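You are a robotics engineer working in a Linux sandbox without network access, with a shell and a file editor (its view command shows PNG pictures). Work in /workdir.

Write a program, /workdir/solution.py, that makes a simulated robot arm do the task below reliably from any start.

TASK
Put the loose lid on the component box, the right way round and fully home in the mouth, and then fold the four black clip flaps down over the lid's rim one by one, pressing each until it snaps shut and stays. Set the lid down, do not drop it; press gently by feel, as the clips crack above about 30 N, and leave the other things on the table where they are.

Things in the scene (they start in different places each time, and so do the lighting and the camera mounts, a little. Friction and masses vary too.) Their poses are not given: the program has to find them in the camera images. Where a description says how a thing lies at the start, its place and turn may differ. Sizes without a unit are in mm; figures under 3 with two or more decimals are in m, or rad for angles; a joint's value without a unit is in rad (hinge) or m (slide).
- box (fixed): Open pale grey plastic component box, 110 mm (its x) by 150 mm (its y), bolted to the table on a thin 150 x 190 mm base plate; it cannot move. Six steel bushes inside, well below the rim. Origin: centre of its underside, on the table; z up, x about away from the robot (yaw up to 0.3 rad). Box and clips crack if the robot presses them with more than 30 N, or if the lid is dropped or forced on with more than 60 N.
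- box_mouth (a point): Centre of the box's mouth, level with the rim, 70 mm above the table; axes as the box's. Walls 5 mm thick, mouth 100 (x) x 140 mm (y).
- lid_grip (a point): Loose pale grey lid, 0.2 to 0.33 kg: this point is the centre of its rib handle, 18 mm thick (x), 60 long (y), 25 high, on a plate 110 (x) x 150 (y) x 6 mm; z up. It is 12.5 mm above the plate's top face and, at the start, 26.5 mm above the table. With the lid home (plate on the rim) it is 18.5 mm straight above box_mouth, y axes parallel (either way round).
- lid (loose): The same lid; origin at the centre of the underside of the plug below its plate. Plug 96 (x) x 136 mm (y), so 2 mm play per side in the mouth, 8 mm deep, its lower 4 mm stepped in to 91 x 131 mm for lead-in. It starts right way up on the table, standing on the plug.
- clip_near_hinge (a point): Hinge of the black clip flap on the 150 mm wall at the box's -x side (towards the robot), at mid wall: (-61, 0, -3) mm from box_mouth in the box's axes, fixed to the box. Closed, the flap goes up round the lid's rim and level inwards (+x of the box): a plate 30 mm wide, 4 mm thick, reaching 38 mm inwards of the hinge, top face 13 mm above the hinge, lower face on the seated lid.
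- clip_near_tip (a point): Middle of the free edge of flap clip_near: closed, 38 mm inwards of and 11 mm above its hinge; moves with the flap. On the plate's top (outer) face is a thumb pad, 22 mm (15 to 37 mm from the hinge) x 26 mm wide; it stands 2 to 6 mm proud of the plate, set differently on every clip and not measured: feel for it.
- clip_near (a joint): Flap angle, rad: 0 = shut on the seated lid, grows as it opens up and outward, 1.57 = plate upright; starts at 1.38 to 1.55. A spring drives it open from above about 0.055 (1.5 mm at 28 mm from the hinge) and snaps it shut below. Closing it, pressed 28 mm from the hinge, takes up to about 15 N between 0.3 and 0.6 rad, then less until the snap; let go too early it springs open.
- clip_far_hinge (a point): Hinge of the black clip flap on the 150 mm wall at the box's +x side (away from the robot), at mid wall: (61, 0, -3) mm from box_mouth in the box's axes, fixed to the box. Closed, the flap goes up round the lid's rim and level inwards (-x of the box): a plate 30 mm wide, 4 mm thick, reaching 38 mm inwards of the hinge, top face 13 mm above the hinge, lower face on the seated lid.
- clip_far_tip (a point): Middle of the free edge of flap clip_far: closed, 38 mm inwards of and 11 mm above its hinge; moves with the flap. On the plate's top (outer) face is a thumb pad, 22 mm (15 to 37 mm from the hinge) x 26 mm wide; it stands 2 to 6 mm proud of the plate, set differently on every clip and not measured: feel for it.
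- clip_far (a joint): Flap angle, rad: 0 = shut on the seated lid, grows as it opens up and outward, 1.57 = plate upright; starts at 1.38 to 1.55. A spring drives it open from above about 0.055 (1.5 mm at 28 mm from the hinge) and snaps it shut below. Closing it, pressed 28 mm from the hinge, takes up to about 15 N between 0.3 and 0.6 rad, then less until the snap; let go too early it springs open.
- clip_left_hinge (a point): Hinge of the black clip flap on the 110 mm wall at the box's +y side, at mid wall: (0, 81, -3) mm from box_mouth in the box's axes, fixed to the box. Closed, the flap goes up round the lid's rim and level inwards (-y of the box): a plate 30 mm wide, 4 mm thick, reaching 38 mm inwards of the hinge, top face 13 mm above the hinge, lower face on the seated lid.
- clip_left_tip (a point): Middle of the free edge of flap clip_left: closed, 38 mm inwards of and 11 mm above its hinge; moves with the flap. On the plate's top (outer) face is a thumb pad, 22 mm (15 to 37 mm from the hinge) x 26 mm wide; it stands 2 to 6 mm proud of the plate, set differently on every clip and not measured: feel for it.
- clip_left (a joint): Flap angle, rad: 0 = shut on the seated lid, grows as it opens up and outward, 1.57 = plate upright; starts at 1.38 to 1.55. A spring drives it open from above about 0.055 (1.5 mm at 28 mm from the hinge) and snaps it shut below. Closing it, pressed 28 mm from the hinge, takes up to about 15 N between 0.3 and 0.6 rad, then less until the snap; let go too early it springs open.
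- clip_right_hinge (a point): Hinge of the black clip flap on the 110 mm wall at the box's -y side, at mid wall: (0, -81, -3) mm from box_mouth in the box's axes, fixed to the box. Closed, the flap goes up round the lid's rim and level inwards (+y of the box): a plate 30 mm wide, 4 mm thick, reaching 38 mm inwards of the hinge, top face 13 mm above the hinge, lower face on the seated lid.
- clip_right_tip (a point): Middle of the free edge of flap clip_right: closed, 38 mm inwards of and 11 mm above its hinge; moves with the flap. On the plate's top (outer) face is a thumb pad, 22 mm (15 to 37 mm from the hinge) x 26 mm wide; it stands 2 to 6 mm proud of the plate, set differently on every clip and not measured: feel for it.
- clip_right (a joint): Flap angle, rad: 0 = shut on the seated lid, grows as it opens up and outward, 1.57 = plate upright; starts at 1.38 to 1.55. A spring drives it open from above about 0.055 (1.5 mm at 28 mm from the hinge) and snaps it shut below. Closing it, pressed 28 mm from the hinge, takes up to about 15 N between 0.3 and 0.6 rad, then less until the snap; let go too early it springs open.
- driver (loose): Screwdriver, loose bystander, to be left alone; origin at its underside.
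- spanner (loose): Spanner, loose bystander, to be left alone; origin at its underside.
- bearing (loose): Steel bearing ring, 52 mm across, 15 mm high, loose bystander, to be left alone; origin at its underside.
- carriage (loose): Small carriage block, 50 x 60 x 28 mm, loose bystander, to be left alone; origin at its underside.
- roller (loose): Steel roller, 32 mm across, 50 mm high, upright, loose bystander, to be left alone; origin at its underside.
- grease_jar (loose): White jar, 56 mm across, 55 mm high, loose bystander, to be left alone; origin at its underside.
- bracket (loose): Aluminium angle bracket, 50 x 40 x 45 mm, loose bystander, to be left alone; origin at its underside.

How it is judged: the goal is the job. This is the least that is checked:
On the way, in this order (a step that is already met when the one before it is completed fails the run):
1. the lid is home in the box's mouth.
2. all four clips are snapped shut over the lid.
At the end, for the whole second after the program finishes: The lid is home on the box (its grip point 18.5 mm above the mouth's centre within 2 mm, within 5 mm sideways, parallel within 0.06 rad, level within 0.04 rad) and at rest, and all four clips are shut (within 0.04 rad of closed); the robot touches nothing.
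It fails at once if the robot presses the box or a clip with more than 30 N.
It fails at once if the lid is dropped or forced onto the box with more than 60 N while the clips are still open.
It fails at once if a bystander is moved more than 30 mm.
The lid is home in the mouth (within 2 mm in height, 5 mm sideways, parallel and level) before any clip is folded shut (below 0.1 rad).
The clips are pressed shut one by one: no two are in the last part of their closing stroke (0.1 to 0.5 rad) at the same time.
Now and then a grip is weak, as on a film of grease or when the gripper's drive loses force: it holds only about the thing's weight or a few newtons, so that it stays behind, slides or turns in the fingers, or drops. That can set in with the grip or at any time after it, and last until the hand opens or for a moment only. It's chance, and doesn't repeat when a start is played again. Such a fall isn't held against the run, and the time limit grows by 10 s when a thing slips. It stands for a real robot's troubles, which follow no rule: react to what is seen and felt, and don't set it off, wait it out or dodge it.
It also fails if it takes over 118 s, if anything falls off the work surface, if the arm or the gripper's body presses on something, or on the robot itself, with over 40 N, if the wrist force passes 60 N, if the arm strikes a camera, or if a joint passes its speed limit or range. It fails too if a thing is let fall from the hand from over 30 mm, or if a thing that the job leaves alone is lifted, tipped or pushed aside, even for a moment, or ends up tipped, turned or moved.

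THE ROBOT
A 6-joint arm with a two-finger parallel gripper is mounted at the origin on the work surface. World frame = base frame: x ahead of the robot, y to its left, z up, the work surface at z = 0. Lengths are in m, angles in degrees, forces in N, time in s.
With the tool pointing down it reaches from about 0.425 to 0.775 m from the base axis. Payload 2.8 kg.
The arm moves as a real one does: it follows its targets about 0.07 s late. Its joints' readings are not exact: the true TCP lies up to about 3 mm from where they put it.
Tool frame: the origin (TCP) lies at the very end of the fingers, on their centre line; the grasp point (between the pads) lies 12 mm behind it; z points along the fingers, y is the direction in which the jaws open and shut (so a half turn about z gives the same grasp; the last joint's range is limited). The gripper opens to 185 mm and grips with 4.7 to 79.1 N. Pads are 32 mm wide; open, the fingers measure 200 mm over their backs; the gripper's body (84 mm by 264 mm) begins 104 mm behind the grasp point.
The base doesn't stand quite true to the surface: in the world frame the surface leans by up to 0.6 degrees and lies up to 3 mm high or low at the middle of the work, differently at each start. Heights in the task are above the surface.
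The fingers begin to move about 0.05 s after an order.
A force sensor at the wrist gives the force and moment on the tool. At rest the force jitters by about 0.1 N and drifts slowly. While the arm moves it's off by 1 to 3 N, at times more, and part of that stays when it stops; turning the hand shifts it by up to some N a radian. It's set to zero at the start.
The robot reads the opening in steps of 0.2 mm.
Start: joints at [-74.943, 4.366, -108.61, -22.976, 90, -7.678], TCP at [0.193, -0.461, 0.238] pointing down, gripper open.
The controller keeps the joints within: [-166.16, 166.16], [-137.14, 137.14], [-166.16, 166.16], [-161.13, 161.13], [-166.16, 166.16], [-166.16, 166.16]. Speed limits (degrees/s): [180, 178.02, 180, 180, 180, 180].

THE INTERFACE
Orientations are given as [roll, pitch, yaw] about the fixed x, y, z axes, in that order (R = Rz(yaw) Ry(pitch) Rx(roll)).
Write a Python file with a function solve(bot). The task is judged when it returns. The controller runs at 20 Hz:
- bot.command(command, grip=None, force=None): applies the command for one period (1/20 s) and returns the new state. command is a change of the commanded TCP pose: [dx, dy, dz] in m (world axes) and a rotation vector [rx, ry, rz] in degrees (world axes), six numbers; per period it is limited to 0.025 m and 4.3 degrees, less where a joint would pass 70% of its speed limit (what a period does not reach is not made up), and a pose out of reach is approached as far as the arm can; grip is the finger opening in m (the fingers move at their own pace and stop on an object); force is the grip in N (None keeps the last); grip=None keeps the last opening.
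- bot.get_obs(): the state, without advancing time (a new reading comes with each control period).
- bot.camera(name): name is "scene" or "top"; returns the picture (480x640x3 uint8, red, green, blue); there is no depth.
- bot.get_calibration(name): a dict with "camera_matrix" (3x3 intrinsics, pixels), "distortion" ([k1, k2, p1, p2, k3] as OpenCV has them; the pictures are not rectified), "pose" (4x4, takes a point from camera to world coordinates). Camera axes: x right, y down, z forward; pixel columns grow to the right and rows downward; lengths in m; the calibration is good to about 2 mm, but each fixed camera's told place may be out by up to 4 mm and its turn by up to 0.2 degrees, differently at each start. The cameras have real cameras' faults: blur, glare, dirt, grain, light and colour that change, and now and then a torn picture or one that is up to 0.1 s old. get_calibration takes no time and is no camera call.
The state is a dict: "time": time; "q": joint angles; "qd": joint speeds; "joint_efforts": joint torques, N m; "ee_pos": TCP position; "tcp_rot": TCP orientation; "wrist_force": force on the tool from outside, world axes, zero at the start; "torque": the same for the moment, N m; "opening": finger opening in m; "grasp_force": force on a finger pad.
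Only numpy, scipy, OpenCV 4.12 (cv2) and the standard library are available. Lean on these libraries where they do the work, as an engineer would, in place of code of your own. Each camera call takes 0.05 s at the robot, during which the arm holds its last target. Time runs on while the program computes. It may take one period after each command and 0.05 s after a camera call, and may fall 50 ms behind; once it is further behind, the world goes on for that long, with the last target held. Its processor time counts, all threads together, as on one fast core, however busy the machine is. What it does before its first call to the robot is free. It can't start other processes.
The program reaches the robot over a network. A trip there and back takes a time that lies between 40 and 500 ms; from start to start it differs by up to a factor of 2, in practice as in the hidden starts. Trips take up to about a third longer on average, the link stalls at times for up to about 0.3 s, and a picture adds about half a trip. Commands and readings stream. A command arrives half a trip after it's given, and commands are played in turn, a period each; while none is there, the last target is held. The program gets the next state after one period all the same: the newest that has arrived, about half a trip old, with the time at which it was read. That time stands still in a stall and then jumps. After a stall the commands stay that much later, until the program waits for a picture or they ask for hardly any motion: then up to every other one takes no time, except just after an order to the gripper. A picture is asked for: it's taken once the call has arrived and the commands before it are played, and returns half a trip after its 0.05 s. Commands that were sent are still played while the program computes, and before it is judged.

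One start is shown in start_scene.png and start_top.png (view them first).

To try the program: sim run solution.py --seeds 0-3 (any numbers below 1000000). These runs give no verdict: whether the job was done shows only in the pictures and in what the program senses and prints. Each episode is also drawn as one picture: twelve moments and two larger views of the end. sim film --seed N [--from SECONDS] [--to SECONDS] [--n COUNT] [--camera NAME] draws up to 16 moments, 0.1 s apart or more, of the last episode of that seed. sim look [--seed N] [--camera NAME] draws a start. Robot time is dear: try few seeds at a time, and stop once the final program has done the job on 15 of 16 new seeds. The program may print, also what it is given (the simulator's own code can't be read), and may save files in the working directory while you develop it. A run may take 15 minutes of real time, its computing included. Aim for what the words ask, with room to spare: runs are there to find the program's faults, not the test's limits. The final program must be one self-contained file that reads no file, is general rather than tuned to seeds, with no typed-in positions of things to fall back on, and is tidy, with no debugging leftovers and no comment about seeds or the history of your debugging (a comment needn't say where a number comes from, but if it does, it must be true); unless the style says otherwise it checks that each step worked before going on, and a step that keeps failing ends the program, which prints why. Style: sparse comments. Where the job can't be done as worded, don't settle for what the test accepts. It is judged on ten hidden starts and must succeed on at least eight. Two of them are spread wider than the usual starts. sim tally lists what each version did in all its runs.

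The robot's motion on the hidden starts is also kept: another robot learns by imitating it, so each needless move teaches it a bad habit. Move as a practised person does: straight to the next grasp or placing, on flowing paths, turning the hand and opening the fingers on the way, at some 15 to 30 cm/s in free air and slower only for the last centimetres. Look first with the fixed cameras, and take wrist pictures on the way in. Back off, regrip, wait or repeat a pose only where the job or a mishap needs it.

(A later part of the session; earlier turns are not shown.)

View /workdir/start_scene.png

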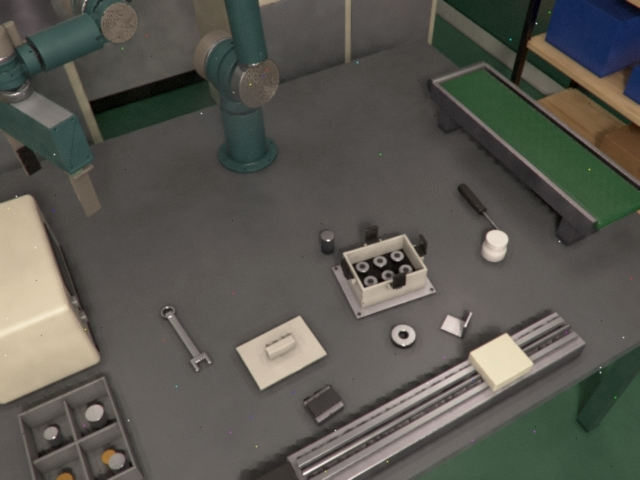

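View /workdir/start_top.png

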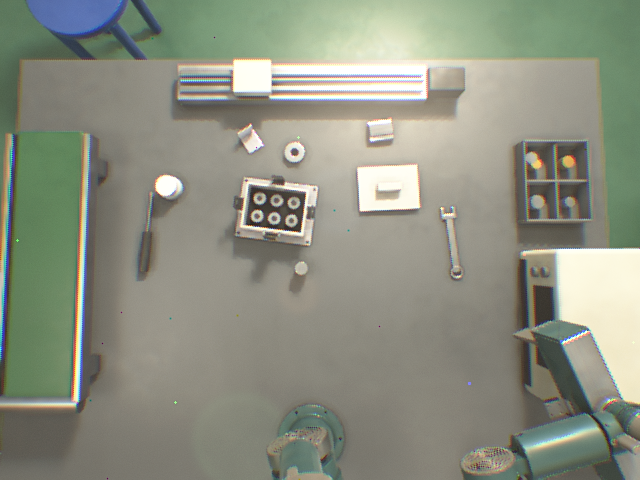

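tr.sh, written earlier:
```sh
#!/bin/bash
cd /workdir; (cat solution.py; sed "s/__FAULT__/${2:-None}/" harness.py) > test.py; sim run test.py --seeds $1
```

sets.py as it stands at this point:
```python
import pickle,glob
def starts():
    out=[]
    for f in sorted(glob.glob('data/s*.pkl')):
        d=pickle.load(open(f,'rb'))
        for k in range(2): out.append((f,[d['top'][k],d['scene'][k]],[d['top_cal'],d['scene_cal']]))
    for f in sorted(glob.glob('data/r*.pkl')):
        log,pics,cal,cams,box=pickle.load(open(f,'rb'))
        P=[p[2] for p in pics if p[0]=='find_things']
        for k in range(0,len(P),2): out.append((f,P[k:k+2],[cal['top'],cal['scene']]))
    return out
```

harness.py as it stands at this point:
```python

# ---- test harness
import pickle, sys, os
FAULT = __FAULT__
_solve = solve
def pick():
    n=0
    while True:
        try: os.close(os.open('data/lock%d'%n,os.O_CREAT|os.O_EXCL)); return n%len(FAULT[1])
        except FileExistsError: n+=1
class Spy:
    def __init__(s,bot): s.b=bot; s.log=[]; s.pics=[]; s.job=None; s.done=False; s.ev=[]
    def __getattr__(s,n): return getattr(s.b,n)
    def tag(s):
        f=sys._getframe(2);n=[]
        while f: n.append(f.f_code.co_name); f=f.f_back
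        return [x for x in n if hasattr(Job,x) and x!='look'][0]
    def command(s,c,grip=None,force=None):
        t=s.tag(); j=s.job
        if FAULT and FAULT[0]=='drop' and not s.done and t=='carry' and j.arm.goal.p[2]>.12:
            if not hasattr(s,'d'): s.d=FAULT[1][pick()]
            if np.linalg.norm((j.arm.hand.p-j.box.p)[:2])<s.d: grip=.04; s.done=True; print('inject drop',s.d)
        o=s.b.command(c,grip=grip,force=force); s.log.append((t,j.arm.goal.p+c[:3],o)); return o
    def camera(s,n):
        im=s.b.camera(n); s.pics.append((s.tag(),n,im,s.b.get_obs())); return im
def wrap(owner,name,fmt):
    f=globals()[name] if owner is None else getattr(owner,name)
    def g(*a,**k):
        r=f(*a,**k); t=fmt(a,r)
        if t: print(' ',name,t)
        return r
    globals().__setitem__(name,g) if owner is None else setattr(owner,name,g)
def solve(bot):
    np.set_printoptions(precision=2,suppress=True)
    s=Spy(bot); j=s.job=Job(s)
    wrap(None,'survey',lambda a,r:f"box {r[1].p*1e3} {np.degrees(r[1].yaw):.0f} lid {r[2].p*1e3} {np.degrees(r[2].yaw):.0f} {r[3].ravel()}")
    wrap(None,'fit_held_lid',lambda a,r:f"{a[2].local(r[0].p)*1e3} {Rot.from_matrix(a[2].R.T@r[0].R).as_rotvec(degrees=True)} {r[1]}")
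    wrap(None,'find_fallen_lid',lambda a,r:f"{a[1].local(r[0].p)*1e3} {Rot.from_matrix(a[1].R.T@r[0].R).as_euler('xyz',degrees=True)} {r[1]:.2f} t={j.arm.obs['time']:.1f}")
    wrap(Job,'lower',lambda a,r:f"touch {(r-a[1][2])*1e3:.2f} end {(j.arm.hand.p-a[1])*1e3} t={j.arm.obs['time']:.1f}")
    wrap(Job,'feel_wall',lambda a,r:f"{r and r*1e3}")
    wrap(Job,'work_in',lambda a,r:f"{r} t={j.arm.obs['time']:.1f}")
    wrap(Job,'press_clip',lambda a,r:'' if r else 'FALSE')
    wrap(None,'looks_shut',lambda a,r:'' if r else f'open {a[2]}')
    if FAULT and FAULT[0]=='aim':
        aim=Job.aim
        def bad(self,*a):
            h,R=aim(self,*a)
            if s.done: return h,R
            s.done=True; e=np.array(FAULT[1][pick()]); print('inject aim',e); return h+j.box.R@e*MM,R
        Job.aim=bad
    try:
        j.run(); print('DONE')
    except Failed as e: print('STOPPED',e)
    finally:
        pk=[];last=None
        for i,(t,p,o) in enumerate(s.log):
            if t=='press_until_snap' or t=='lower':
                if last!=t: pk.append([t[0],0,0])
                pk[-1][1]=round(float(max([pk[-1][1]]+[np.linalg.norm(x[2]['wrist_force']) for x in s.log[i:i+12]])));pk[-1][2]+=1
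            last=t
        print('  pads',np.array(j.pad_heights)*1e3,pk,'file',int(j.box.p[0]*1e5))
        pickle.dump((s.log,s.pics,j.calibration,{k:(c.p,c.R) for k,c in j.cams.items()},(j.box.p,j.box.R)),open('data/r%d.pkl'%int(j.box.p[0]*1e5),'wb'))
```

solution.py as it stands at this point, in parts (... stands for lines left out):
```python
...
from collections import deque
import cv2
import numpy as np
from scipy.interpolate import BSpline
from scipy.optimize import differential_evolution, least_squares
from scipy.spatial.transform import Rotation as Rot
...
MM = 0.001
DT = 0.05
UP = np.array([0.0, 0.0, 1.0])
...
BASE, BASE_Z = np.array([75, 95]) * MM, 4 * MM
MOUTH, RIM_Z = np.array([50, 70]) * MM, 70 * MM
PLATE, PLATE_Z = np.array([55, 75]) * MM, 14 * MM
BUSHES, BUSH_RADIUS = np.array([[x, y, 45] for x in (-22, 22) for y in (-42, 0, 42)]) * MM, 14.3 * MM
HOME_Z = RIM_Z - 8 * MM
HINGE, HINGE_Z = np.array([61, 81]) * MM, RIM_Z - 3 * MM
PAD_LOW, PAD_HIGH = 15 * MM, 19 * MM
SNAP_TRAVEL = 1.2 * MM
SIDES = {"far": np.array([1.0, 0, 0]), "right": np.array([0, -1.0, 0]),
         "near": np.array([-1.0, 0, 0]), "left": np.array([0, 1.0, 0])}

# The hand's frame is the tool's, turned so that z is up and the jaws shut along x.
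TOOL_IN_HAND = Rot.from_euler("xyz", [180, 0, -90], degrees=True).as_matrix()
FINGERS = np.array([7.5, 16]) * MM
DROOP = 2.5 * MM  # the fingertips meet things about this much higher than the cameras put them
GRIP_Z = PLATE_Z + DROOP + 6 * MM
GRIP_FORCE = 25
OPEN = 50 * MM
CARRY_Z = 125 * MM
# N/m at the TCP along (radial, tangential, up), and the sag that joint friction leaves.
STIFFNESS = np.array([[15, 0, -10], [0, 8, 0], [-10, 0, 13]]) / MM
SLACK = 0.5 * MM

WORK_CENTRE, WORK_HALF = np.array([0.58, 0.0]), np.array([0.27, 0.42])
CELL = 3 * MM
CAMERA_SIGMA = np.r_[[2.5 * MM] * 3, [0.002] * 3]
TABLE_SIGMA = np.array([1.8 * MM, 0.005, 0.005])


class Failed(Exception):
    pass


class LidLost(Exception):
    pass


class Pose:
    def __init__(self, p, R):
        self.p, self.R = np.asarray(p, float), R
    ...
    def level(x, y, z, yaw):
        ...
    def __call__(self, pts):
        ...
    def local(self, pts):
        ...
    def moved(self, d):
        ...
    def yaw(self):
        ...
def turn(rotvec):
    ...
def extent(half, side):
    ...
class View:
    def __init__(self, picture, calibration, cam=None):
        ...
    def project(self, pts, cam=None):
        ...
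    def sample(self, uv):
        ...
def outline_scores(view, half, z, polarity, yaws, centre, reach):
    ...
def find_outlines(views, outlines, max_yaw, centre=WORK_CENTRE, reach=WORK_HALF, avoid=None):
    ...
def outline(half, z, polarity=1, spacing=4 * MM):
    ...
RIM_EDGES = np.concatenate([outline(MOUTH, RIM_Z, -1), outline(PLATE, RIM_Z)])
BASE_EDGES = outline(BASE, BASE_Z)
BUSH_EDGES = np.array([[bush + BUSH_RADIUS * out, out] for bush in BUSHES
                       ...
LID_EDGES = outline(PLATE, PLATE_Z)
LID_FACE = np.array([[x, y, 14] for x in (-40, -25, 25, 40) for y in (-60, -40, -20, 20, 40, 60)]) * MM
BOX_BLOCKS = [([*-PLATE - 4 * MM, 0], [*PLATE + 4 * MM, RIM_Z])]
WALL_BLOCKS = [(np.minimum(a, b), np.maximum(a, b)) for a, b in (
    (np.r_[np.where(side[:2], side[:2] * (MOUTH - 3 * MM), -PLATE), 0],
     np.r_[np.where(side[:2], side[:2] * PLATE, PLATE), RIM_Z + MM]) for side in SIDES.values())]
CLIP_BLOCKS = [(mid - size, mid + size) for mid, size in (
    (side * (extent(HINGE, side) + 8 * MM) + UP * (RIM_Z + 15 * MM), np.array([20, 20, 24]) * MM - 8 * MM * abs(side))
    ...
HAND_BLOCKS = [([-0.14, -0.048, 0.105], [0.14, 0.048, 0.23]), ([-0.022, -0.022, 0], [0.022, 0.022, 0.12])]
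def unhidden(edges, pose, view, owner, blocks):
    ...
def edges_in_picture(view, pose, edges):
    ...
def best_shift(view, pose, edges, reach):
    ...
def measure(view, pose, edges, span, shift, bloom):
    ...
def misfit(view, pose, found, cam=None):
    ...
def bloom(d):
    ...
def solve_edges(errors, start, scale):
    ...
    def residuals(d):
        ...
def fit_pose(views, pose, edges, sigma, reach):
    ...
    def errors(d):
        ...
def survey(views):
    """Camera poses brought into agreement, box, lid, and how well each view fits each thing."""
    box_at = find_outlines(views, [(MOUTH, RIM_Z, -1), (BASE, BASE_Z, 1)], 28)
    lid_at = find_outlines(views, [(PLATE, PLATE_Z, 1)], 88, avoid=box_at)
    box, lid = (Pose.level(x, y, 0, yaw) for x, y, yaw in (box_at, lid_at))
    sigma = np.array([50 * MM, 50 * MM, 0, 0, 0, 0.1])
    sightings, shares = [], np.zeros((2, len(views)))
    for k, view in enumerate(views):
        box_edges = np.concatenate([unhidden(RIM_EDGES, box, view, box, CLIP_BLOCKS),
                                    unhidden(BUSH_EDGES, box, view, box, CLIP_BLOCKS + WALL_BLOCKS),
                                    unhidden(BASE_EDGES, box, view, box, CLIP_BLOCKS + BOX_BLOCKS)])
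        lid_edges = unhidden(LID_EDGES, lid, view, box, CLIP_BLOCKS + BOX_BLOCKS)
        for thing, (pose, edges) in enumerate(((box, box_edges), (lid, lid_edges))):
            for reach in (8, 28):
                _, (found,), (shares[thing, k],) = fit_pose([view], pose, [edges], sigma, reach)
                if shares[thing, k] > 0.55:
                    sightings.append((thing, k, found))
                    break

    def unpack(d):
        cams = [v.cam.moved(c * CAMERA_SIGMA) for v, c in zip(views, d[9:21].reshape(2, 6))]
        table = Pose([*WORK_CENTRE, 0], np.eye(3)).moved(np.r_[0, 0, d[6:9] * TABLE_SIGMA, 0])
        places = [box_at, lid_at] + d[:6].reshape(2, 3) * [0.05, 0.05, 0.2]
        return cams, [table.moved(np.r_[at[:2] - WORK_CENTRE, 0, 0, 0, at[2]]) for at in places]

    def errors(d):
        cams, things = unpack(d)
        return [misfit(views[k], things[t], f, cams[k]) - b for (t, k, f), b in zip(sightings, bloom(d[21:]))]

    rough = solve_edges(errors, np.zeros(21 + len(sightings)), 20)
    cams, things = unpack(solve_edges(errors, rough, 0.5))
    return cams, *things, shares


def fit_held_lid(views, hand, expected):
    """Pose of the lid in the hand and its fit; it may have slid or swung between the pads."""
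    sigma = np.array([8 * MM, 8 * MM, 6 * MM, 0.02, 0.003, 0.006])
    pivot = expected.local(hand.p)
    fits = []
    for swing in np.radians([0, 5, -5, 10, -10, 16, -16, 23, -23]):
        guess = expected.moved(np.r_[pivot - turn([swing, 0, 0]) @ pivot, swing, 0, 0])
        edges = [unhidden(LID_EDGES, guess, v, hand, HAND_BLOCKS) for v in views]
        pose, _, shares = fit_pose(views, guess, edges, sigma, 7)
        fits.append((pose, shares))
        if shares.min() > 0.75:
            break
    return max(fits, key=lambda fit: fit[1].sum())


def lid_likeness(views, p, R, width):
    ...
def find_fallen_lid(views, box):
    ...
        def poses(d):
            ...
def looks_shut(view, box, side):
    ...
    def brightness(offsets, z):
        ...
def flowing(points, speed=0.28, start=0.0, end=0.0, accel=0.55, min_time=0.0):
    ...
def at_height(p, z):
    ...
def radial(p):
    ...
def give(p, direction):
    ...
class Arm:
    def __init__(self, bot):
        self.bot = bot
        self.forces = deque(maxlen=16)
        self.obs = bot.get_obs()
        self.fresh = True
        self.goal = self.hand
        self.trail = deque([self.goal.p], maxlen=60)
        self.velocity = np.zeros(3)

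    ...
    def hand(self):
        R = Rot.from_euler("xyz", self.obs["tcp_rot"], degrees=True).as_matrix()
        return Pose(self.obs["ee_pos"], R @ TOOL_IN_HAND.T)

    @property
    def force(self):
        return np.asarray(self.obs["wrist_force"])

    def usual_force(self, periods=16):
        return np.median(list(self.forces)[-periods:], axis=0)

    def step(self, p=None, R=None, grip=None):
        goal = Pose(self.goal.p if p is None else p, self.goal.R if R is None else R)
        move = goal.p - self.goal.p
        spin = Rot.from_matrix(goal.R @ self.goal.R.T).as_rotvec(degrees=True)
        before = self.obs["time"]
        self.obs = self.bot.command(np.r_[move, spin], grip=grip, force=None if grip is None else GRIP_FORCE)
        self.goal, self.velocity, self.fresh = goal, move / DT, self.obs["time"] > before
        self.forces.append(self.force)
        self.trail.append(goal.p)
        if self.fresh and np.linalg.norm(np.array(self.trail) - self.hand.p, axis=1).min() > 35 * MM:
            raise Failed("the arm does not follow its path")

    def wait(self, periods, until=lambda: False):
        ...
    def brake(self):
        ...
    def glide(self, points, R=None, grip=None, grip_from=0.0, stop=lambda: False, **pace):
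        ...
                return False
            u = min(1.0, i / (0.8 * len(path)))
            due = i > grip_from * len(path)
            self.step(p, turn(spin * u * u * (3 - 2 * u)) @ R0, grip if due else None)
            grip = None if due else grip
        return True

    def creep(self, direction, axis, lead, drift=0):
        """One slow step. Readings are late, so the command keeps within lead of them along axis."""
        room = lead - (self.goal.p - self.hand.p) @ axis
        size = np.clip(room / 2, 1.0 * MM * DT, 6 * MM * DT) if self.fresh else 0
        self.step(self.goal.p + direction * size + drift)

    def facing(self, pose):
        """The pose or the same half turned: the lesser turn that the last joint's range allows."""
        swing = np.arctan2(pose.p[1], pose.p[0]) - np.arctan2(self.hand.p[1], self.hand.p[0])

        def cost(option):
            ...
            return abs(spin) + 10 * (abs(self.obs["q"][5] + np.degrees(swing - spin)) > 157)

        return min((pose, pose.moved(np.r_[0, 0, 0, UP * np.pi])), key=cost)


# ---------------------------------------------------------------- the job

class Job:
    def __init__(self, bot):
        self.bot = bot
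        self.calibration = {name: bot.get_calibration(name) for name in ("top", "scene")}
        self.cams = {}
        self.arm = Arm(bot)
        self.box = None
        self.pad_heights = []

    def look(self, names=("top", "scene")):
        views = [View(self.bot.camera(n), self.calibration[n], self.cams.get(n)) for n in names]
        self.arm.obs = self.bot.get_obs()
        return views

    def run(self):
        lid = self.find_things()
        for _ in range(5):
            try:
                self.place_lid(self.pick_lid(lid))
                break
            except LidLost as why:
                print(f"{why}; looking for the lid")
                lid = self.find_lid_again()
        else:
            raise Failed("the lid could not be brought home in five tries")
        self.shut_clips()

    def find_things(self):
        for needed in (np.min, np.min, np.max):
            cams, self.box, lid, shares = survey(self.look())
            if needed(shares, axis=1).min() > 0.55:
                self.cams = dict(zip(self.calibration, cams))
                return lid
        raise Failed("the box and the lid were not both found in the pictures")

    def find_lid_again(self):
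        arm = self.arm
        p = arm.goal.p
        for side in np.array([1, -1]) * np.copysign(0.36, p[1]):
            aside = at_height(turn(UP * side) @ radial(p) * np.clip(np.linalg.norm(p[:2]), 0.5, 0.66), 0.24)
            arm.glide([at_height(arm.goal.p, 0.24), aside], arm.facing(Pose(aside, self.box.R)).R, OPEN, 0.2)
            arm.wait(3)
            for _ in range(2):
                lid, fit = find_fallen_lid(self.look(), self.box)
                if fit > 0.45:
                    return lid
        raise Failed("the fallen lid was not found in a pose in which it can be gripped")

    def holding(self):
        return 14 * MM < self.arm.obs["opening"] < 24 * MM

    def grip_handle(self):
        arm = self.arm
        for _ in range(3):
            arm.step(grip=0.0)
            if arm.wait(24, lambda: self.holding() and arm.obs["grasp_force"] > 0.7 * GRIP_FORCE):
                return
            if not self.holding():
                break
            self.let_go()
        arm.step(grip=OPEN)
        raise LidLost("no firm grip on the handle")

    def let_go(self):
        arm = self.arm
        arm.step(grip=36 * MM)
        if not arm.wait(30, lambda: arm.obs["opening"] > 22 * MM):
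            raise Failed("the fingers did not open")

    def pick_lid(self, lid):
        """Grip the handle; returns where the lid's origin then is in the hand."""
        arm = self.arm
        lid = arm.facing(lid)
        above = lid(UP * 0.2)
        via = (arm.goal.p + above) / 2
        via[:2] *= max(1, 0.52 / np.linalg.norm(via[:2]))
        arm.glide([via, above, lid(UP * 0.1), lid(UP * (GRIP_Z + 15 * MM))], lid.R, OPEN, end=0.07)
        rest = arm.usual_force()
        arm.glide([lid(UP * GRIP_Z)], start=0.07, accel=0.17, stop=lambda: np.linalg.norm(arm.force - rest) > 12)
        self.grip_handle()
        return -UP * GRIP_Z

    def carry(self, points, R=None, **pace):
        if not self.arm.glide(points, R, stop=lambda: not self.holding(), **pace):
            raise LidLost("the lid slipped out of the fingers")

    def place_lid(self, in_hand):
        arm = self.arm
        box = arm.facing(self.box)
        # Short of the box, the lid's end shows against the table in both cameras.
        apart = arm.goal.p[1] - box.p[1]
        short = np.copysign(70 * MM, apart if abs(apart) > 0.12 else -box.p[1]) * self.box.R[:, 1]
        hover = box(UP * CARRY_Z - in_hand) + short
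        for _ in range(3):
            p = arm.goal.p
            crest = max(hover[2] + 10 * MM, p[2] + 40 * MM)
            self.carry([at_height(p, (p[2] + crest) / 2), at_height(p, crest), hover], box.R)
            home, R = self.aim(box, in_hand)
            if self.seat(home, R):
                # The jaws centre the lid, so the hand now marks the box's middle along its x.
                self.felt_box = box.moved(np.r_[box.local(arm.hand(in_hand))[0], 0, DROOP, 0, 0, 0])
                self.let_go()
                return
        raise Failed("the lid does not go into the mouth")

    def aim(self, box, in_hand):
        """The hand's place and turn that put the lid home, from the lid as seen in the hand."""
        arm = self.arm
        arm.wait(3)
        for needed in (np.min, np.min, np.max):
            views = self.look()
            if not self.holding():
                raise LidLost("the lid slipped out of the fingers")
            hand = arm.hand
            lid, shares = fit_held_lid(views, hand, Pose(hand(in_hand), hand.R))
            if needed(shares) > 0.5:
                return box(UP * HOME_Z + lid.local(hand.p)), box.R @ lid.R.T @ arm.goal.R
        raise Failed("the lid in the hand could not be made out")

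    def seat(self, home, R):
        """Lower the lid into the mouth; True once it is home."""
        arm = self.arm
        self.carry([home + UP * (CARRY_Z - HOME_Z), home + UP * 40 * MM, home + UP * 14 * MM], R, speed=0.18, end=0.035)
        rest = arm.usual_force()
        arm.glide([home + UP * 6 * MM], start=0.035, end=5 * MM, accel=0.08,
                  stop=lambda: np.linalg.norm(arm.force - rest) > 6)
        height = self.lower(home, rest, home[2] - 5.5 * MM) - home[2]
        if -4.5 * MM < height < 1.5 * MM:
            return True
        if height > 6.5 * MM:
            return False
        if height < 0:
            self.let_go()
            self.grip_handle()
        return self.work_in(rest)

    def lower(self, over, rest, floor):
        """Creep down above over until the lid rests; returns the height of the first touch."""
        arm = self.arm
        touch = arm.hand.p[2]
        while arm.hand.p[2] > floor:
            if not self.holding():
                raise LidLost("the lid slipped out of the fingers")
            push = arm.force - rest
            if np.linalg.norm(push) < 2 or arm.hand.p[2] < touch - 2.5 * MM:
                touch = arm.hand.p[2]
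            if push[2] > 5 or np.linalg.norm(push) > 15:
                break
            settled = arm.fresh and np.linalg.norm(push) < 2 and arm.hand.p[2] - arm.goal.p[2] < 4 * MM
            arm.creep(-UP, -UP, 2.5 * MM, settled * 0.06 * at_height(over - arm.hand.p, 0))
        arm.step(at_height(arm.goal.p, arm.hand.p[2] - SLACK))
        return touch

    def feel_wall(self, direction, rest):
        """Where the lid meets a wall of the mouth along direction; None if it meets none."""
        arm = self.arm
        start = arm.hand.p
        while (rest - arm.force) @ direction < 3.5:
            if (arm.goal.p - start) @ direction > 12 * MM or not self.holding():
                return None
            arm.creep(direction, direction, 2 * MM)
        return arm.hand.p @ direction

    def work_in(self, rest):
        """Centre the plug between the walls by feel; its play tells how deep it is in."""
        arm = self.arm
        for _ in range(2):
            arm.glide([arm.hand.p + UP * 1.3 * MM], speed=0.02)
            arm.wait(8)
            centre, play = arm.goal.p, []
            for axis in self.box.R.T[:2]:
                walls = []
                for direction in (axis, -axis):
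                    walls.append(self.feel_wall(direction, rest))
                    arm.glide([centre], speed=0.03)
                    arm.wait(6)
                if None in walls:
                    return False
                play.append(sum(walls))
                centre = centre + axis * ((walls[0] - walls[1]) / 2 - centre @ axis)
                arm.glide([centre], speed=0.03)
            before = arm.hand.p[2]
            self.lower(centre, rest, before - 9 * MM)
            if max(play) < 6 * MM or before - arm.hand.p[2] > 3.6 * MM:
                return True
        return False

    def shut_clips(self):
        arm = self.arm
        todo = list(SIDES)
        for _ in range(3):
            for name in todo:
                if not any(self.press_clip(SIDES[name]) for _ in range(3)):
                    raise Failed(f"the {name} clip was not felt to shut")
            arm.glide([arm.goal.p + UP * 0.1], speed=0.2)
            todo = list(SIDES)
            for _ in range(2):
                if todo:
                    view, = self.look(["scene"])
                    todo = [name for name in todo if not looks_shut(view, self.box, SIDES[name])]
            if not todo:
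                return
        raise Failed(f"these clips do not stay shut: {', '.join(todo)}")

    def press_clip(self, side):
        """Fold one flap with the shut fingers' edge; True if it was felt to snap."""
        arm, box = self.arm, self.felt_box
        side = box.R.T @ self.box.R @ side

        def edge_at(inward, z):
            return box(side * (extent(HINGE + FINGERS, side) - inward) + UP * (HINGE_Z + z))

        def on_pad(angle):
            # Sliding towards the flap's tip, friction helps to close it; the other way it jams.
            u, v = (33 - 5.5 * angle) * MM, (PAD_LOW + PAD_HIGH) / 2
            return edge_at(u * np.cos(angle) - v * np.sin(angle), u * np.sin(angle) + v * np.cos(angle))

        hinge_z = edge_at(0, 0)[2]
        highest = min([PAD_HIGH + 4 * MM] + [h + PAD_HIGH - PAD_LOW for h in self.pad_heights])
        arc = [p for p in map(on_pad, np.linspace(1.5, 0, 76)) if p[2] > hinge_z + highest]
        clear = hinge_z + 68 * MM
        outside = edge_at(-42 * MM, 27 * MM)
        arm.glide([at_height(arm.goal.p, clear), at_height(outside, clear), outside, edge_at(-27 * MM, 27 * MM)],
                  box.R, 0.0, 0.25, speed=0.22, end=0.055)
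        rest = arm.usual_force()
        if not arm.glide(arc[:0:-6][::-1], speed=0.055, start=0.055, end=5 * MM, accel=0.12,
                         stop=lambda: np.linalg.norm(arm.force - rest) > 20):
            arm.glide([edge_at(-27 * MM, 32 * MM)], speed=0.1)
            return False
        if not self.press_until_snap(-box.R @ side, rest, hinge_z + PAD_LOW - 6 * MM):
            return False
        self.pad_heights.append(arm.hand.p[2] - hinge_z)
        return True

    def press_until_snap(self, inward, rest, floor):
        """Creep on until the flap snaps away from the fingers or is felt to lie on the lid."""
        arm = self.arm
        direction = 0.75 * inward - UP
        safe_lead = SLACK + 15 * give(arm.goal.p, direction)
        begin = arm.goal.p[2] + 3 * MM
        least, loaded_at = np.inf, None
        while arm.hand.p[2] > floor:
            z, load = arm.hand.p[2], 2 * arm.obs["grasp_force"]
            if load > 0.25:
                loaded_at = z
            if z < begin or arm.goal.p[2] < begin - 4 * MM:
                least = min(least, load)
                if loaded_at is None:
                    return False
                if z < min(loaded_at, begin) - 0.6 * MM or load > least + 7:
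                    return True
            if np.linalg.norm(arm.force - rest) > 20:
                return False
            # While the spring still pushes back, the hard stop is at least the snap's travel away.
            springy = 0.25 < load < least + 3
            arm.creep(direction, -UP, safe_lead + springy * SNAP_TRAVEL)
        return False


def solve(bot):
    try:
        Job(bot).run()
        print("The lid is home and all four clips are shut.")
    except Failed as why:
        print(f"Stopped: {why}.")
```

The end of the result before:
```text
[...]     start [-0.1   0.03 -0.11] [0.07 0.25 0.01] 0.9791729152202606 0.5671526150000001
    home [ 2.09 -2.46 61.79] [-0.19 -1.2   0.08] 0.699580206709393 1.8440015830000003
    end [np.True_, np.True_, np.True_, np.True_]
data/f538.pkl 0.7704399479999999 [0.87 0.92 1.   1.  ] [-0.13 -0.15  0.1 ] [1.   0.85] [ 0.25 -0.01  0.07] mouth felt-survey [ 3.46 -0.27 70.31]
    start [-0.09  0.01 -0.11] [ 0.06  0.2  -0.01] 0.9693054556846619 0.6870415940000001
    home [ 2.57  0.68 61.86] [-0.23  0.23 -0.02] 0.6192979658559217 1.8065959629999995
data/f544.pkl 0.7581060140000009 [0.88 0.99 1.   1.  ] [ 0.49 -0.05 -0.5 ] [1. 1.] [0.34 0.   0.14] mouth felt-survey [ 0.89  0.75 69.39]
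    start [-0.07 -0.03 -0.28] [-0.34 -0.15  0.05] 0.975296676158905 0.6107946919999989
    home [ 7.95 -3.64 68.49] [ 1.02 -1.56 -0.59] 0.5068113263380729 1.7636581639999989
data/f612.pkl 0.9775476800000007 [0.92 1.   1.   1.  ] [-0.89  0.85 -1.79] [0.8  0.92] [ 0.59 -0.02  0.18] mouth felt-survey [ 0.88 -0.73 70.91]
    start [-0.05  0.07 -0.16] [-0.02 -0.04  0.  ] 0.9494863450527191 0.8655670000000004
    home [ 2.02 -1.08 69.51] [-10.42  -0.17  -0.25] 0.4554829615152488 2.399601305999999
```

```bash
cd /workdir; python3 - <<'E'
import pickle,glob,numpy as np
for f in sorted(glob.glob('data/r*.pkl')):
    P=[p for p in pickle.load(open(f,'rb'))[1] if p[0]=='aim'][:2]
    if P: print(((P[1][3]['ee_pos']-P[0][3]['ee_pos'])*1e3).round(1),end=' ')
s=open('solution.py').read()
def rep(a,b):
    global s
    assert a in s,a
    s=s.replace(a,b)
rep("DROOP = 2.5 * MM  # the fingertips meet things about this much higher than the cameras put them\nGRIP_Z = PLATE_Z + DROOP + 6 * MM","GRIP_Z = PLATE_Z + 6 * MM")
rep("GRIP_FORCE = 25","GRIP_FORCE = 18")
rep("TABLE_SIGMA = np.array([1.8 * MM, 0.005, 0.005])\n","TABLE_SIGMA = np.array([1.8 * MM, 0.005, 0.005])\n# Hand-eye correction: the mean of where the fingers feel things less where the cameras put them.\nHAND_EYE = np.array([2.5, -3.5, 2.5]) * MM\n")
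rep("    return cams, *things, shares\n","    *cams, box, lid = (Pose(pose.p + HAND_EYE, pose.R) for pose in cams + things)\n    return cams, box, lid, shares\n")
rep("[8 * MM, 8 * MM, 6 * MM, 0.02,","[5 * MM, 5 * MM, 5 * MM, 0.02,")
rep("        self.forces = deque(maxlen=16)\n","        self.readings = deque(maxlen=30)\n")
rep("self.forces.append(self.force)","self.readings.append(self.obs)")
rep('''    def usual_force(self, periods=16):
        return np.median(list(self.forces)[-periods:], axis=0)''','''    def usual_force(self):
        return np.median([obs["wrist_force"] for obs in self.readings][-16:], axis=0)''')
a=s.index('class Job:')
s=s[:a]+'''class Job:
    def __init__(self, bot):
        self.bot = bot
        self.calibration = {name: bot.get_calibration(name) for name in ("top", "scene")}
        self.cams = {}
        self.arm = Arm(bot)
        self.box = None
        self.snap_heights = []

    def run(self):
        lid = self.find_things()
        for _ in range(5):
            try:
                self.shut_clips(self.place_lid(self.pick_lid(lid)))
                return
            except LidAstray as why:
                print(f"{why}; looking for the lid")
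                lid = self.find_lid_again()
        raise Failed("the lid could not be brought home in five tries")

    def look(self, names=("top", "scene")):
        views = [View(self.bot.camera(n), self.calibration[n], self.cams.get(n)) for n in names]
        self.arm.obs = self.bot.get_obs()
        return views

    def find_things(self):
        for needed in (np.min, np.min, np.max, np.max):
            cams, self.box, lid, shares = survey(self.look())
            if needed(shares, axis=1).min() > GOOD_SHARE:
                self.cams = dict(zip(self.calibration, cams))
                return lid
        raise Failed("the box and the lid were not both found in the pictures")

    def find_lid_again(self):
        arm = self.arm
        p = arm.goal.p
        for swing in np.array([1, -1]) * np.copysign(0.36, p[1]):
            aside = at_height(turn(UP * swing) @ radial(p) * np.clip(np.linalg.norm(p[:2]), 0.5, 0.66), 0.24)
            arm.glide([at_height(arm.goal.p, 0.24), aside], arm.facing(Pose(aside, self.box.R)).R, OPEN, 0.2)
            arm.wait(3)
            for _ in range(2):
                lid, fit = find_fallen_lid(self.look(), self.box)
                if fit > 0.4:
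                    return lid
        raise Failed("the fallen lid was not found in a pose in which it can be gripped")

    def holding(self):
        return 14 * MM < self.arm.obs["opening"] < 24 * MM

    def check_hold(self):
        if not self.holding():
            raise LidAstray("the lid slipped out of the fingers")

    def grip_handle(self):
        arm = self.arm
        for _ in range(3):
            arm.step(grip=0.0)
            if arm.wait(26, lambda: self.holding() and arm.obs["grasp_force"] > 0.7 * GRIP_FORCE):
                return
            if not self.holding():
                break
            self.let_go()
        arm.step(grip=OPEN)
        raise LidAstray("no firm grip on the handle")

    def let_go(self):
        arm = self.arm
        arm.step(grip=36 * MM)
        if not arm.wait(30, lambda: arm.obs["opening"] > 24 * MM):
            raise Failed("the fingers did not open")

    def pick_lid(self, lid):
        """Grip the handle; returns the TCP's height above the lid's underside."""
        arm = self.arm
        lid = arm.facing(lid)
        above = lid(UP * 0.2)
        via = (arm.goal.p + above) / 2
        via[:2] *= max(1, 0.52 / np.linalg.norm(via[:2]))
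        # A lid that is not on the table is seen less surely, so the last of the way is felt.
        felt = 9 * MM if lid.p[2] > 15 * MM else 0
        arm.glide([via, above, lid(UP * 0.1), lid(UP * (GRIP_Z + felt + 15 * MM))], lid.R, OPEN, end=0.07)
        rest = arm.usual_force()

        def touching():
            return np.linalg.norm(arm.force - rest) > 6

        arm.glide([lid(UP * (GRIP_Z + felt))], start=0.07, accel=0.17, stop=touching)
        while lid.local(arm.goal.p)[2] > GRIP_Z + 0.5 * MM and not touching():
            arm.creep(-lid.R[:, 2], -lid.R[:, 2], 2.5 * MM)
        if touching():
            arm.glide([arm.hand.p + lid.R[:, 2] * 2 * MM])
        self.grip_handle()
        return lid.local(arm.hand.p)[2]

    def carry(self, points, R, **pace):
        self.arm.glide(points, R, stop=lambda: not self.holding(), **pace)
        self.check_hold()

    def place_lid(self, grip_z):
        """Bring the held lid home and let go; returns the box's pose as the hand has felt it."""
        arm = self.arm
        box = arm.facing(self.box)
        # Short of the box, the lid's end shows against the table in both cameras.
        apart = arm.goal.p[1] - box.p[1]
        short = np.copysign(70 * MM, apart if abs(apart) > 0.12 else -box.p[1]) * self.box.R[:, 1]
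        hover = box(UP * (CARRY_Z + grip_z)) + short
        for _ in range(3):
            p = arm.goal.p
            crest = max(hover[2] + 10 * MM, p[2] + 40 * MM)
            self.carry([at_height(p, (p[2] + crest) / 2), at_height(p, crest), hover], box.R)
            if self.seat(*self.aim(box, grip_z), planned_z=box(UP * (HOME_Z + grip_z))[2]):
                # The jaws centre the lid, so the hand now marks the box's middle along its x.
                felt = box.moved(np.r_[box.local(arm.hand.p)[0], np.zeros(5)])
                self.let_go()
                return felt
        raise Failed("the lid does not go into the mouth")

    def aim(self, box, grip_z):
        """The hand's place and turn that put the lid home, from the lid as seen in the hand."""
        arm = self.arm
        arm.wait(4)
        for needed in (np.min, np.min, np.max, np.max):
            views = self.look()
            self.check_hold()
            hand = arm.hand
            lid, shares = fit_held_lid(views, hand, Pose(hand(-UP * grip_z), hand.R))
            if needed(shares) > 0.5:
                return box(UP * HOME_Z + lid.local(hand.p)), box.R @ lid.R.T @ arm.goal.R
        raise Failed("the lid in the hand could not be made out")

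    def seat(self, home, R, planned_z):
        """Lower the lid into the mouth; True once it is home."""
        arm = self.arm
        self.carry([home + UP * (CARRY_Z - HOME_Z), home + UP * 40 * MM, home + UP * 14 * MM], R,
                   speed=0.18, end=0.035)
        rest = arm.usual_force()
        arm.glide([home + UP * 6 * MM], start=0.035, end=5 * MM, accel=0.08,
                  stop=lambda: np.linalg.norm(arm.force - rest) > 6)
        touch = self.lower(home, rest, home[2] - 6 * MM)
        z = arm.hand.p[2]
        if z > home[2] + 6 * MM:
            return False
        slid = touch - z > 2 * MM or z < home[2] - 4.5 * MM or home[2] > planned_z + 4 * MM
        # Caught on the plug's step, the lid would touch 4 mm early.
        if not slid and touch < min(home[2] + 1.3 * MM, planned_z + 2.2 * MM):
            return True
        return self.work_in(rest, regrip=slid)

    def lower(self, over, rest, floor):
        """Creep down in line with over until the lid rests; returns the height of the first touch."""
        arm = self.arm
        touch = arm.hand.p[2]
        while arm.hand.p[2] > floor:
            self.check_hold()
            push = arm.force - rest
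            if push[2] < 1.5:
                touch = arm.hand.p[2]
            if push[2] > 5 or np.linalg.norm(push) > 15:
                break
            free = np.linalg.norm(push) < 2 and arm.hand.p[2] - arm.goal.p[2] < 4 * MM
            astray = at_height(over - arm.hand.p, 0) * free
            lead = 2.5 * MM if np.linalg.norm(astray) < 0.9 * MM else 0
            arm.creep(-UP, -UP, lead, astray)
        arm.step(at_height(arm.goal.p, arm.hand.p[2] - SLACK))
        return touch

    def feel_wall(self, centre, direction, rest):
        """How far from centre the lid meets a wall along direction; None if it meets none."""
        arm = self.arm
        while (arm.goal.p - centre) @ direction < 12 * MM:
            self.check_hold()
            push = arm.force - rest
            reached = (arm.hand.p - centre) @ direction
            if -push @ direction > 3 + 0.5 * max(push[2], 0):
                return reached
            arm.creep(direction, direction, 2.3 * MM, UP * (centre - arm.hand.p))
        return None

    def work_in(self, rest, regrip):
        """Centre the plug between the walls by feel; its play tells how deep it is in."""
        arm = self.arm
        for _ in range(2):
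            arm.wait(6)
            if regrip:
                self.let_go()
                self.grip_handle()
            centre, play = arm.hand.p + UP * 0.8 * MM, []
            for axis in self.box.R.T[:2]:
                walls = []
                for direction in (axis, -axis):
                    arm.glide([centre], speed=0.03)
                    arm.wait(6)
                    walls.append(self.feel_wall(centre, direction, rest))
                    if walls[-1] is None:
                        arm.glide([centre], speed=0.03)
                        return False
                play.append(sum(walls))
                centre = centre + axis * (walls[0] - walls[1]) / 2
            arm.glide([centre], speed=0.03)
            arm.wait(6)
            self.lower(centre, rest, centre[2] - 9 * MM)
            if max(play) < 5.5 * MM or 3.8 * MM < centre[2] - arm.hand.p[2] < 6.5 * MM:
                return True
            regrip = centre[2] - arm.hand.p[2] > 6.5 * MM
        return False

    def shut_clips(self, box):
        todo = list(SIDES)
        for _ in range(3):
            for name in todo:
                side = np.round(box.R.T @ self.box.R @ SIDES[name])
                if not any(self.press_clip(box, side) for _ in range(2)):
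                    if not self.snap_heights:
                        raise LidAstray("the first flap is blocked")
                    raise Failed(f"the {name} clip is blocked before it snaps")
            self.withdraw()
            todo = self.open_clips(self.open_clips(SIDES))
            if not todo:
                return
        raise Failed(f"these clips do not look shut: {', '.join(todo)}")

    def open_clips(self, names):
        if not names:
            return []
        view, = self.look(["scene"])
        return [name for name in names if not looks_shut(view, self.box, SIDES[name])]

    def withdraw(self):
        self.arm.glide([at_height(self.arm.goal.p, CLEAR_Z)], speed=0.2)

    def press_clip(self, box, side):
        """Fold one flap with the edge of the shut fingers; False if it is blocked on the way."""
        arm = self.arm

        def edge_at(inward, z):
            return box(side * (extent(HINGE + FINGERS, side) - inward) + UP * (HINGE_Z + z))

        def on_pad(angle):
            # Sliding towards the flap's tip, friction helps to close it; the other way it jams.
            u, v = (36 - 6 * angle) * MM, (PAD_LOW + PAD_HIGH) / 2
            return edge_at(u * np.cos(angle) - v * np.sin(angle), u * np.sin(angle) + v * np.cos(angle))

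        hinge_z = edge_at(0, 0)[2]
        slow_z = min([hinge_z + PAD_HIGH + 4 * MM] + [hinge_z + h + PAD_HIGH - PAD_LOW for h in self.snap_heights])
        arc = [p for p in map(on_pad, np.linspace(0, 1.5, 151)) if p[2] > slow_z][:-10:12][::-1]
        clear = hinge_z + 68 * MM
        outside, start = edge_at(-42 * MM, 29 * MM), edge_at(-27 * MM, 29 * MM)
        arm.glide([at_height(arm.goal.p, clear), at_height(outside, clear), outside, start], box.R, 0.0, 0.25,
                  speed=0.22, end=0.06)
        rest = arm.usual_force()
        if not arm.glide(arc, speed=0.06, start=0.06, end=5 * MM, accel=0.12,
                         stop=lambda: np.linalg.norm(arm.force - rest) > 20):
            return False
        if not arm.wait(8, lambda: max(obs["grasp_force"] for obs in list(arm.readings)[-20:]) > 0.4):
            return True  # no flap stands here any more
        if not self.press_until_snap(-box.R @ side, rest, hinge_z + PAD_LOW - 6 * MM):
            return False
        self.snap_heights.append(arm.hand.p[2] - hinge_z)
        return True

    def press_until_snap(self, inward, rest, floor):
        """Creep on until the flap's push on the pads is gone; False if it grows instead."""
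        arm = self.arm
        direction = 0.75 * inward - UP
        safe_lead = SLACK + 15 * give(arm.goal.p, direction)
        start = arm.goal.p[2]
        least, loaded_at = np.inf, start + 3 * MM
        while arm.hand.p[2] > floor and np.linalg.norm(arm.force - rest) < 20:
            z, load = arm.hand.p[2], 2 * arm.obs["grasp_force"]
            if z < start + 3 * MM or arm.goal.p[2] < start - MM:
                least = min(least, load)
                if load > least + 7:
                    break
                if load > 0.25:
                    loaded_at = z
                elif z < loaded_at - 0.6 * MM:
                    break
            # While the spring still pushes back, the hard stop is at least the snap's travel away.
            spare = SNAP_TRAVEL + 0.12 * MM * min(load, 10) if 0.25 < load < least + 3 else 0
            arm.creep(direction, -UP, safe_lead + spare)
        return least < 2


def solve(bot):
    job = Job(bot)
    try:
        job.run()
        print("The lid is home and all four clips are shut.")
    except Failed as why:
        print(f"Stopped: {why}.")
        if job.arm.on_path and not job.holding() and job.arm.goal.p[2] < CLEAR_Z:
            job.withdraw()
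'''
s=s.replace("class LidLost","class LidAstray")
rep("CARRY_Z = 125 * MM\n","CARRY_Z = 125 * MM\nCLEAR_Z = 185 * MM\n")
rep("CELL = 3 * MM\n","CELL = 3 * MM\nGOOD_SHARE = 0.55\n")
rep("shares[thing, k] > 0.55","shares[thing, k] > GOOD_SHARE")
rep('''        if self.fresh and np.linalg.norm(np.array(self.trail) - self.hand.p, axis=1).min() > 35 * MM:
''','''        if not self.on_path:
''')
rep('''    def usual_force''','''    @property
    def on_path(self):
        return np.linalg.norm(np.array(self.trail) - self.hand.p, axis=1).min() < 35 * MM

    def usual_force''')
rep('''    def creep(self, direction, axis, lead, drift=0):
        """One slow step. Readings are late, so the command keeps within lead of them along axis."""
        room = lead - (self.goal.p - self.hand.p) @ axis
        size = np.clip(room / 2, 1.0 * MM * DT, 6 * MM * DT) if self.fresh else 0
        self.step(self.goal.p + direction * size + drift)''','''    def creep(self, direction, axis, lead, astray=0.0):
        """One slow step that also trims an error; readings are late, so it keeps within lead of them."""
        room = lead - (self.goal.p - self.hand.p) @ axis
        move = direction * np.clip(room / 2, 1 * MM * DT, 6 * MM * DT) + 0.07 * astray
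        self.step(self.goal.p + move * self.fresh)''')
open('solution.py','w').write(s)
h=open('harness.py').read()
h=h.replace('pad_heights','snap_heights').replace("    wrap(Job,'feel_wall'","    wrap(Job,'aim',lambda a,r:f\"home-planned {a[1].local(r[0]-a[1](UP*(HOME_Z+a[2]))+a[1].p)*1e3} gz {a[2]*1e3:.1f}\")\n    wrap(Job,'feel_wall'").replace("{r and r*1e3}","{r and round(r*1e3,1)}")
open('harness.py','w').write(h)
E
mkdir -p data/old; mv data/r*.pkl data/old; ./tr.sh 16-23 | grep -v drawn
```

```text
[ 0.3 -0.4  0.1] [-0.  -0.1  0. ] [-0.3  0.4  0.1] [ 0.  -0.3  0.1] [ 0.4 -0.   0.2] [ 0.4 -0.1  0.4] [0.3 0.  0. ] [0.2 0.1 0. ] [0.4 0.1 0.4] [-0. -0.  0.] [-0.  0.  0.] [-0.   0.  -0.1] [0.3 0.1 0. ] [0.1 0.2 0.4] [0.1 0.1 0.4] [ 0.2 -0.2  0.3] [ 0.7 -0.1  0.7] seed 16: ran (41.8 s, 0.81 s of it while the program computed)
  peaks (forces smoothed over 0.04 s; joint_speed as a share of its limit): {'wrist_N': 10.78, 'joint_speed': 0.29}
  printed:
      survey box [ 513.99 -244.69    2.7 ] -5 lid [610.13 221.49   1.37] 23 [0.89 0.98 1.   1.  ]
    the lid slipped out of the fingers; looking for the lid
      find_fallen_lid [ 47.   470.08  -0.34] [ 0.47 -0.57 26.6 ] 0.96 t=9.7
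      fit_held_lid [-0.94  0.59 -2.  ] [-0.07 -0.01  0.08] [1. 1.]
      aim home-planned [ 0.94 -0.62  2.  ] gz 21.1
      lower touch -0.84 end [ 0.35 -1.01 -1.54] t=21.4
    DONE
      pads [21.96 20.   19.09 19.76] [['l', 12, 62], ['p', 5, 19], ['p', 6, 25], ['p', 6, 34], ['p', 5, 37]] file 51398
seed 17: ran (33.93 s, 0.41 s of it while the program computed)
  peaks (forces smoothed over 0.04 s; joint_speed as a share of its limit): {'wrist_N': 8.12, 'joint_speed': 0.29}
  printed:
      survey box [568.99  13.67   0.56] -5 lid [ 600.19 -205.26   -1.59] 5 [0.93 0.99 1.   1.  ]
      fit_held_lid [-0.43  1.27 -0.32] [0.06 0.   0.15] [0.83 0.98]
      aim home-planned [ 0.43 -1.24  0.32] gz 21.2
      lower touch -0.63 end [ 0.88  0.8  -0.8 ] t=12.7
    DONE
      pads [21.64 20.83 19.02 17.86] [['l', 9, 61], ['p', 5, 21], ['p', 5, 27], ['p', 5, 40], ['p', 6, 45]] file 56899
seed 18: ran (38.2 s, 0.65 s of it while the program computed)
  peaks (forces smoothed over 0.04 s; joint_speed as a share of its limit): {'wrist_N': 11.58, 'joint_speed': 0.34}
  printed:
      survey box [ 632.15 -116.59    1.27] -14 lid [497.79 138.81   0.59] -9 [0.82 0.9  1.   1.  ]
      fit_held_lid [0.26 1.72 2.44] [ 4.55 -0.01  0.09] [0.68 1.  ]
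      aim home-planned [-0.26 -0.24 -2.36] gz 21.1
      lower touch 9.14 end [ 0.37 -0.26  2.49] t=12.0
      feel_wall 1.6
      feel_wall 2.1
      feel_wall 0.5
      feel_wall 3.4
      lower touch -0.65 end [ 0.74  0.1  -0.79] t=20.6
      work_in True t=20.6
    DONE
      pads [22.56 21.44 19.99 20.7 ] [['l', 12, 34], ['l', 7, 26], ['p', 5, 5], ['p', 4, 16], ['p', 4, 27], ['p', 6, 20]] file 63214
seed 19: ran (34.79 s, 0.4 s of it while the program computed)
  peaks (forces smoothed over 0.04 s; joint_speed as a share of its limit): {'wrist_N': 20.8, 'joint_speed': 0.31}
  printed:
      survey box [ 527.62 -220.1     0.52] -15 lid [587.06 178.34   1.84] -1 [0.89 0.92 1.   1.  ]
      fit_held_lid [-0.87  1.09 -1.31] [ 0.33 -0.    0.15] [1.   0.98]
      aim home-planned [ 0.87 -0.96  1.32] gz 21.1
      lower touch -2.02 end [ 0.5  -0.21 -2.3 ] t=14.3
    DONE
      pads [18.49 18.61 19.4  18.06] [['l', 21, 67], ['p', 7, 32], ['p', 7, 28], ['p', 4, 31], ['p', 5, 28]] file 52762
seed 20: ran (34.04 s, 0.44 s of it while the program computed)
  peaks (forces smoothed over 0.04 s; joint_speed as a share of its limit): {'wrist_N': 15.93, 'joint_speed': 0.32}
  printed:
      survey box [ 511.74 -187.13    2.84] 1 lid [505.97 148.39   0.77] 30 [0.86 0.97 1.   1.  ]
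      fit_held_lid [-0.58 -0.99 -1.22] [ 0.16 -0.01  0.18] [1. 1.]
      aim home-planned [0.59 1.05 1.22] gz 21.2
      lower touch -0.85 end [ 1.   -0.22 -1.05] t=13.7
    DONE
      pads [16.23 17.97 18.77 17.58] [['l', 16, 62], ['p', 6, 37], ['p', 7, 23], ['p', 4, 27], ['p', 5, 30]] file 51174
seed 21: ran (34.45 s, 0.74 s of it while the program computed)
  peaks (forces smoothed over 0.04 s; joint_speed as a share of its limit): {'wrist_N': 8.72, 'joint_speed': 0.32}
  printed:
      survey box [522.58 269.71   2.02] -14 lid [ 603.92 -218.37    1.41] -18 [0.96 0.93 1.   1.  ]
      fit_held_lid [ 0.36  0.04 -1.36] [0.55 0.   0.16] [0.89 0.79]
      aim home-planned [-0.36  0.18  1.36] gz 21.2
      lower touch -2.76 end [ 0.31  1.05 -3.44] t=13.9
    DONE
      pads [19.08 18.08 16.68 19.25] [['l', 9, 71], ['p', 6, 28], ['p', 5, 35], ['p', 5, 41], ['p', 5, 17]] file 52258
seed 22: ran (36.91 s, 0.48 s of it while the program computed)
  peaks (forces smoothed over 0.04 s; joint_speed as a share of its limit): {'wrist_N': 8.25, 'joint_speed': 0.28}
  printed:
      survey box [ 558.08 -122.8     1.28] 5 lid [633.3  127.75   0.47] 21 [0.93 0.99 1.   1.  ]
      fit_held_lid [-1.51  0.21 -1.54] [0.37 0.01 0.22] [0.98 1.  ]
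      aim home-planned [ 1.5  -0.07  1.54] gz 21.2
      lower touch -0.97 end [ 0.76 -0.38 -1.28] t=14.3
    DONE
      pads [15.42 14.88 16.82 16.39] [['l', 9, 67], ['p', 6, 47], ['p', 7, 45], ['p', 5, 27], ['p', 7, 36]] file 55807
seed 23: ran (34.31 s, 0.42 s of it while the program computed)
  peaks (forces smoothed over 0.04 s; joint_speed as a share of its limit): {'wrist_N': 9.0, 'joint_speed': 0.26}
  printed:
      survey box [475.52 191.24   0.73] -13 lid [ 670.43 -176.26    1.63] -2 [0.91 0.97 1.   1.  ]
      fit_held_lid [-0.76  0.1  -0.28] [-0.5   0.05  0.01] [1. 1.]
      aim home-planned [ 0.74 -0.29  0.28] gz 21.2
      lower touch -1.36 end [ 0.38  0.83 -1.98] t=13.8
    DONE
      pads [19.49 20.38 19.6  20.37] [['l', 9, 67], ['p', 5, 33], ['p', 7, 27], ['p', 6, 36], ['p', 5, 23]] file 47552
8 run
```

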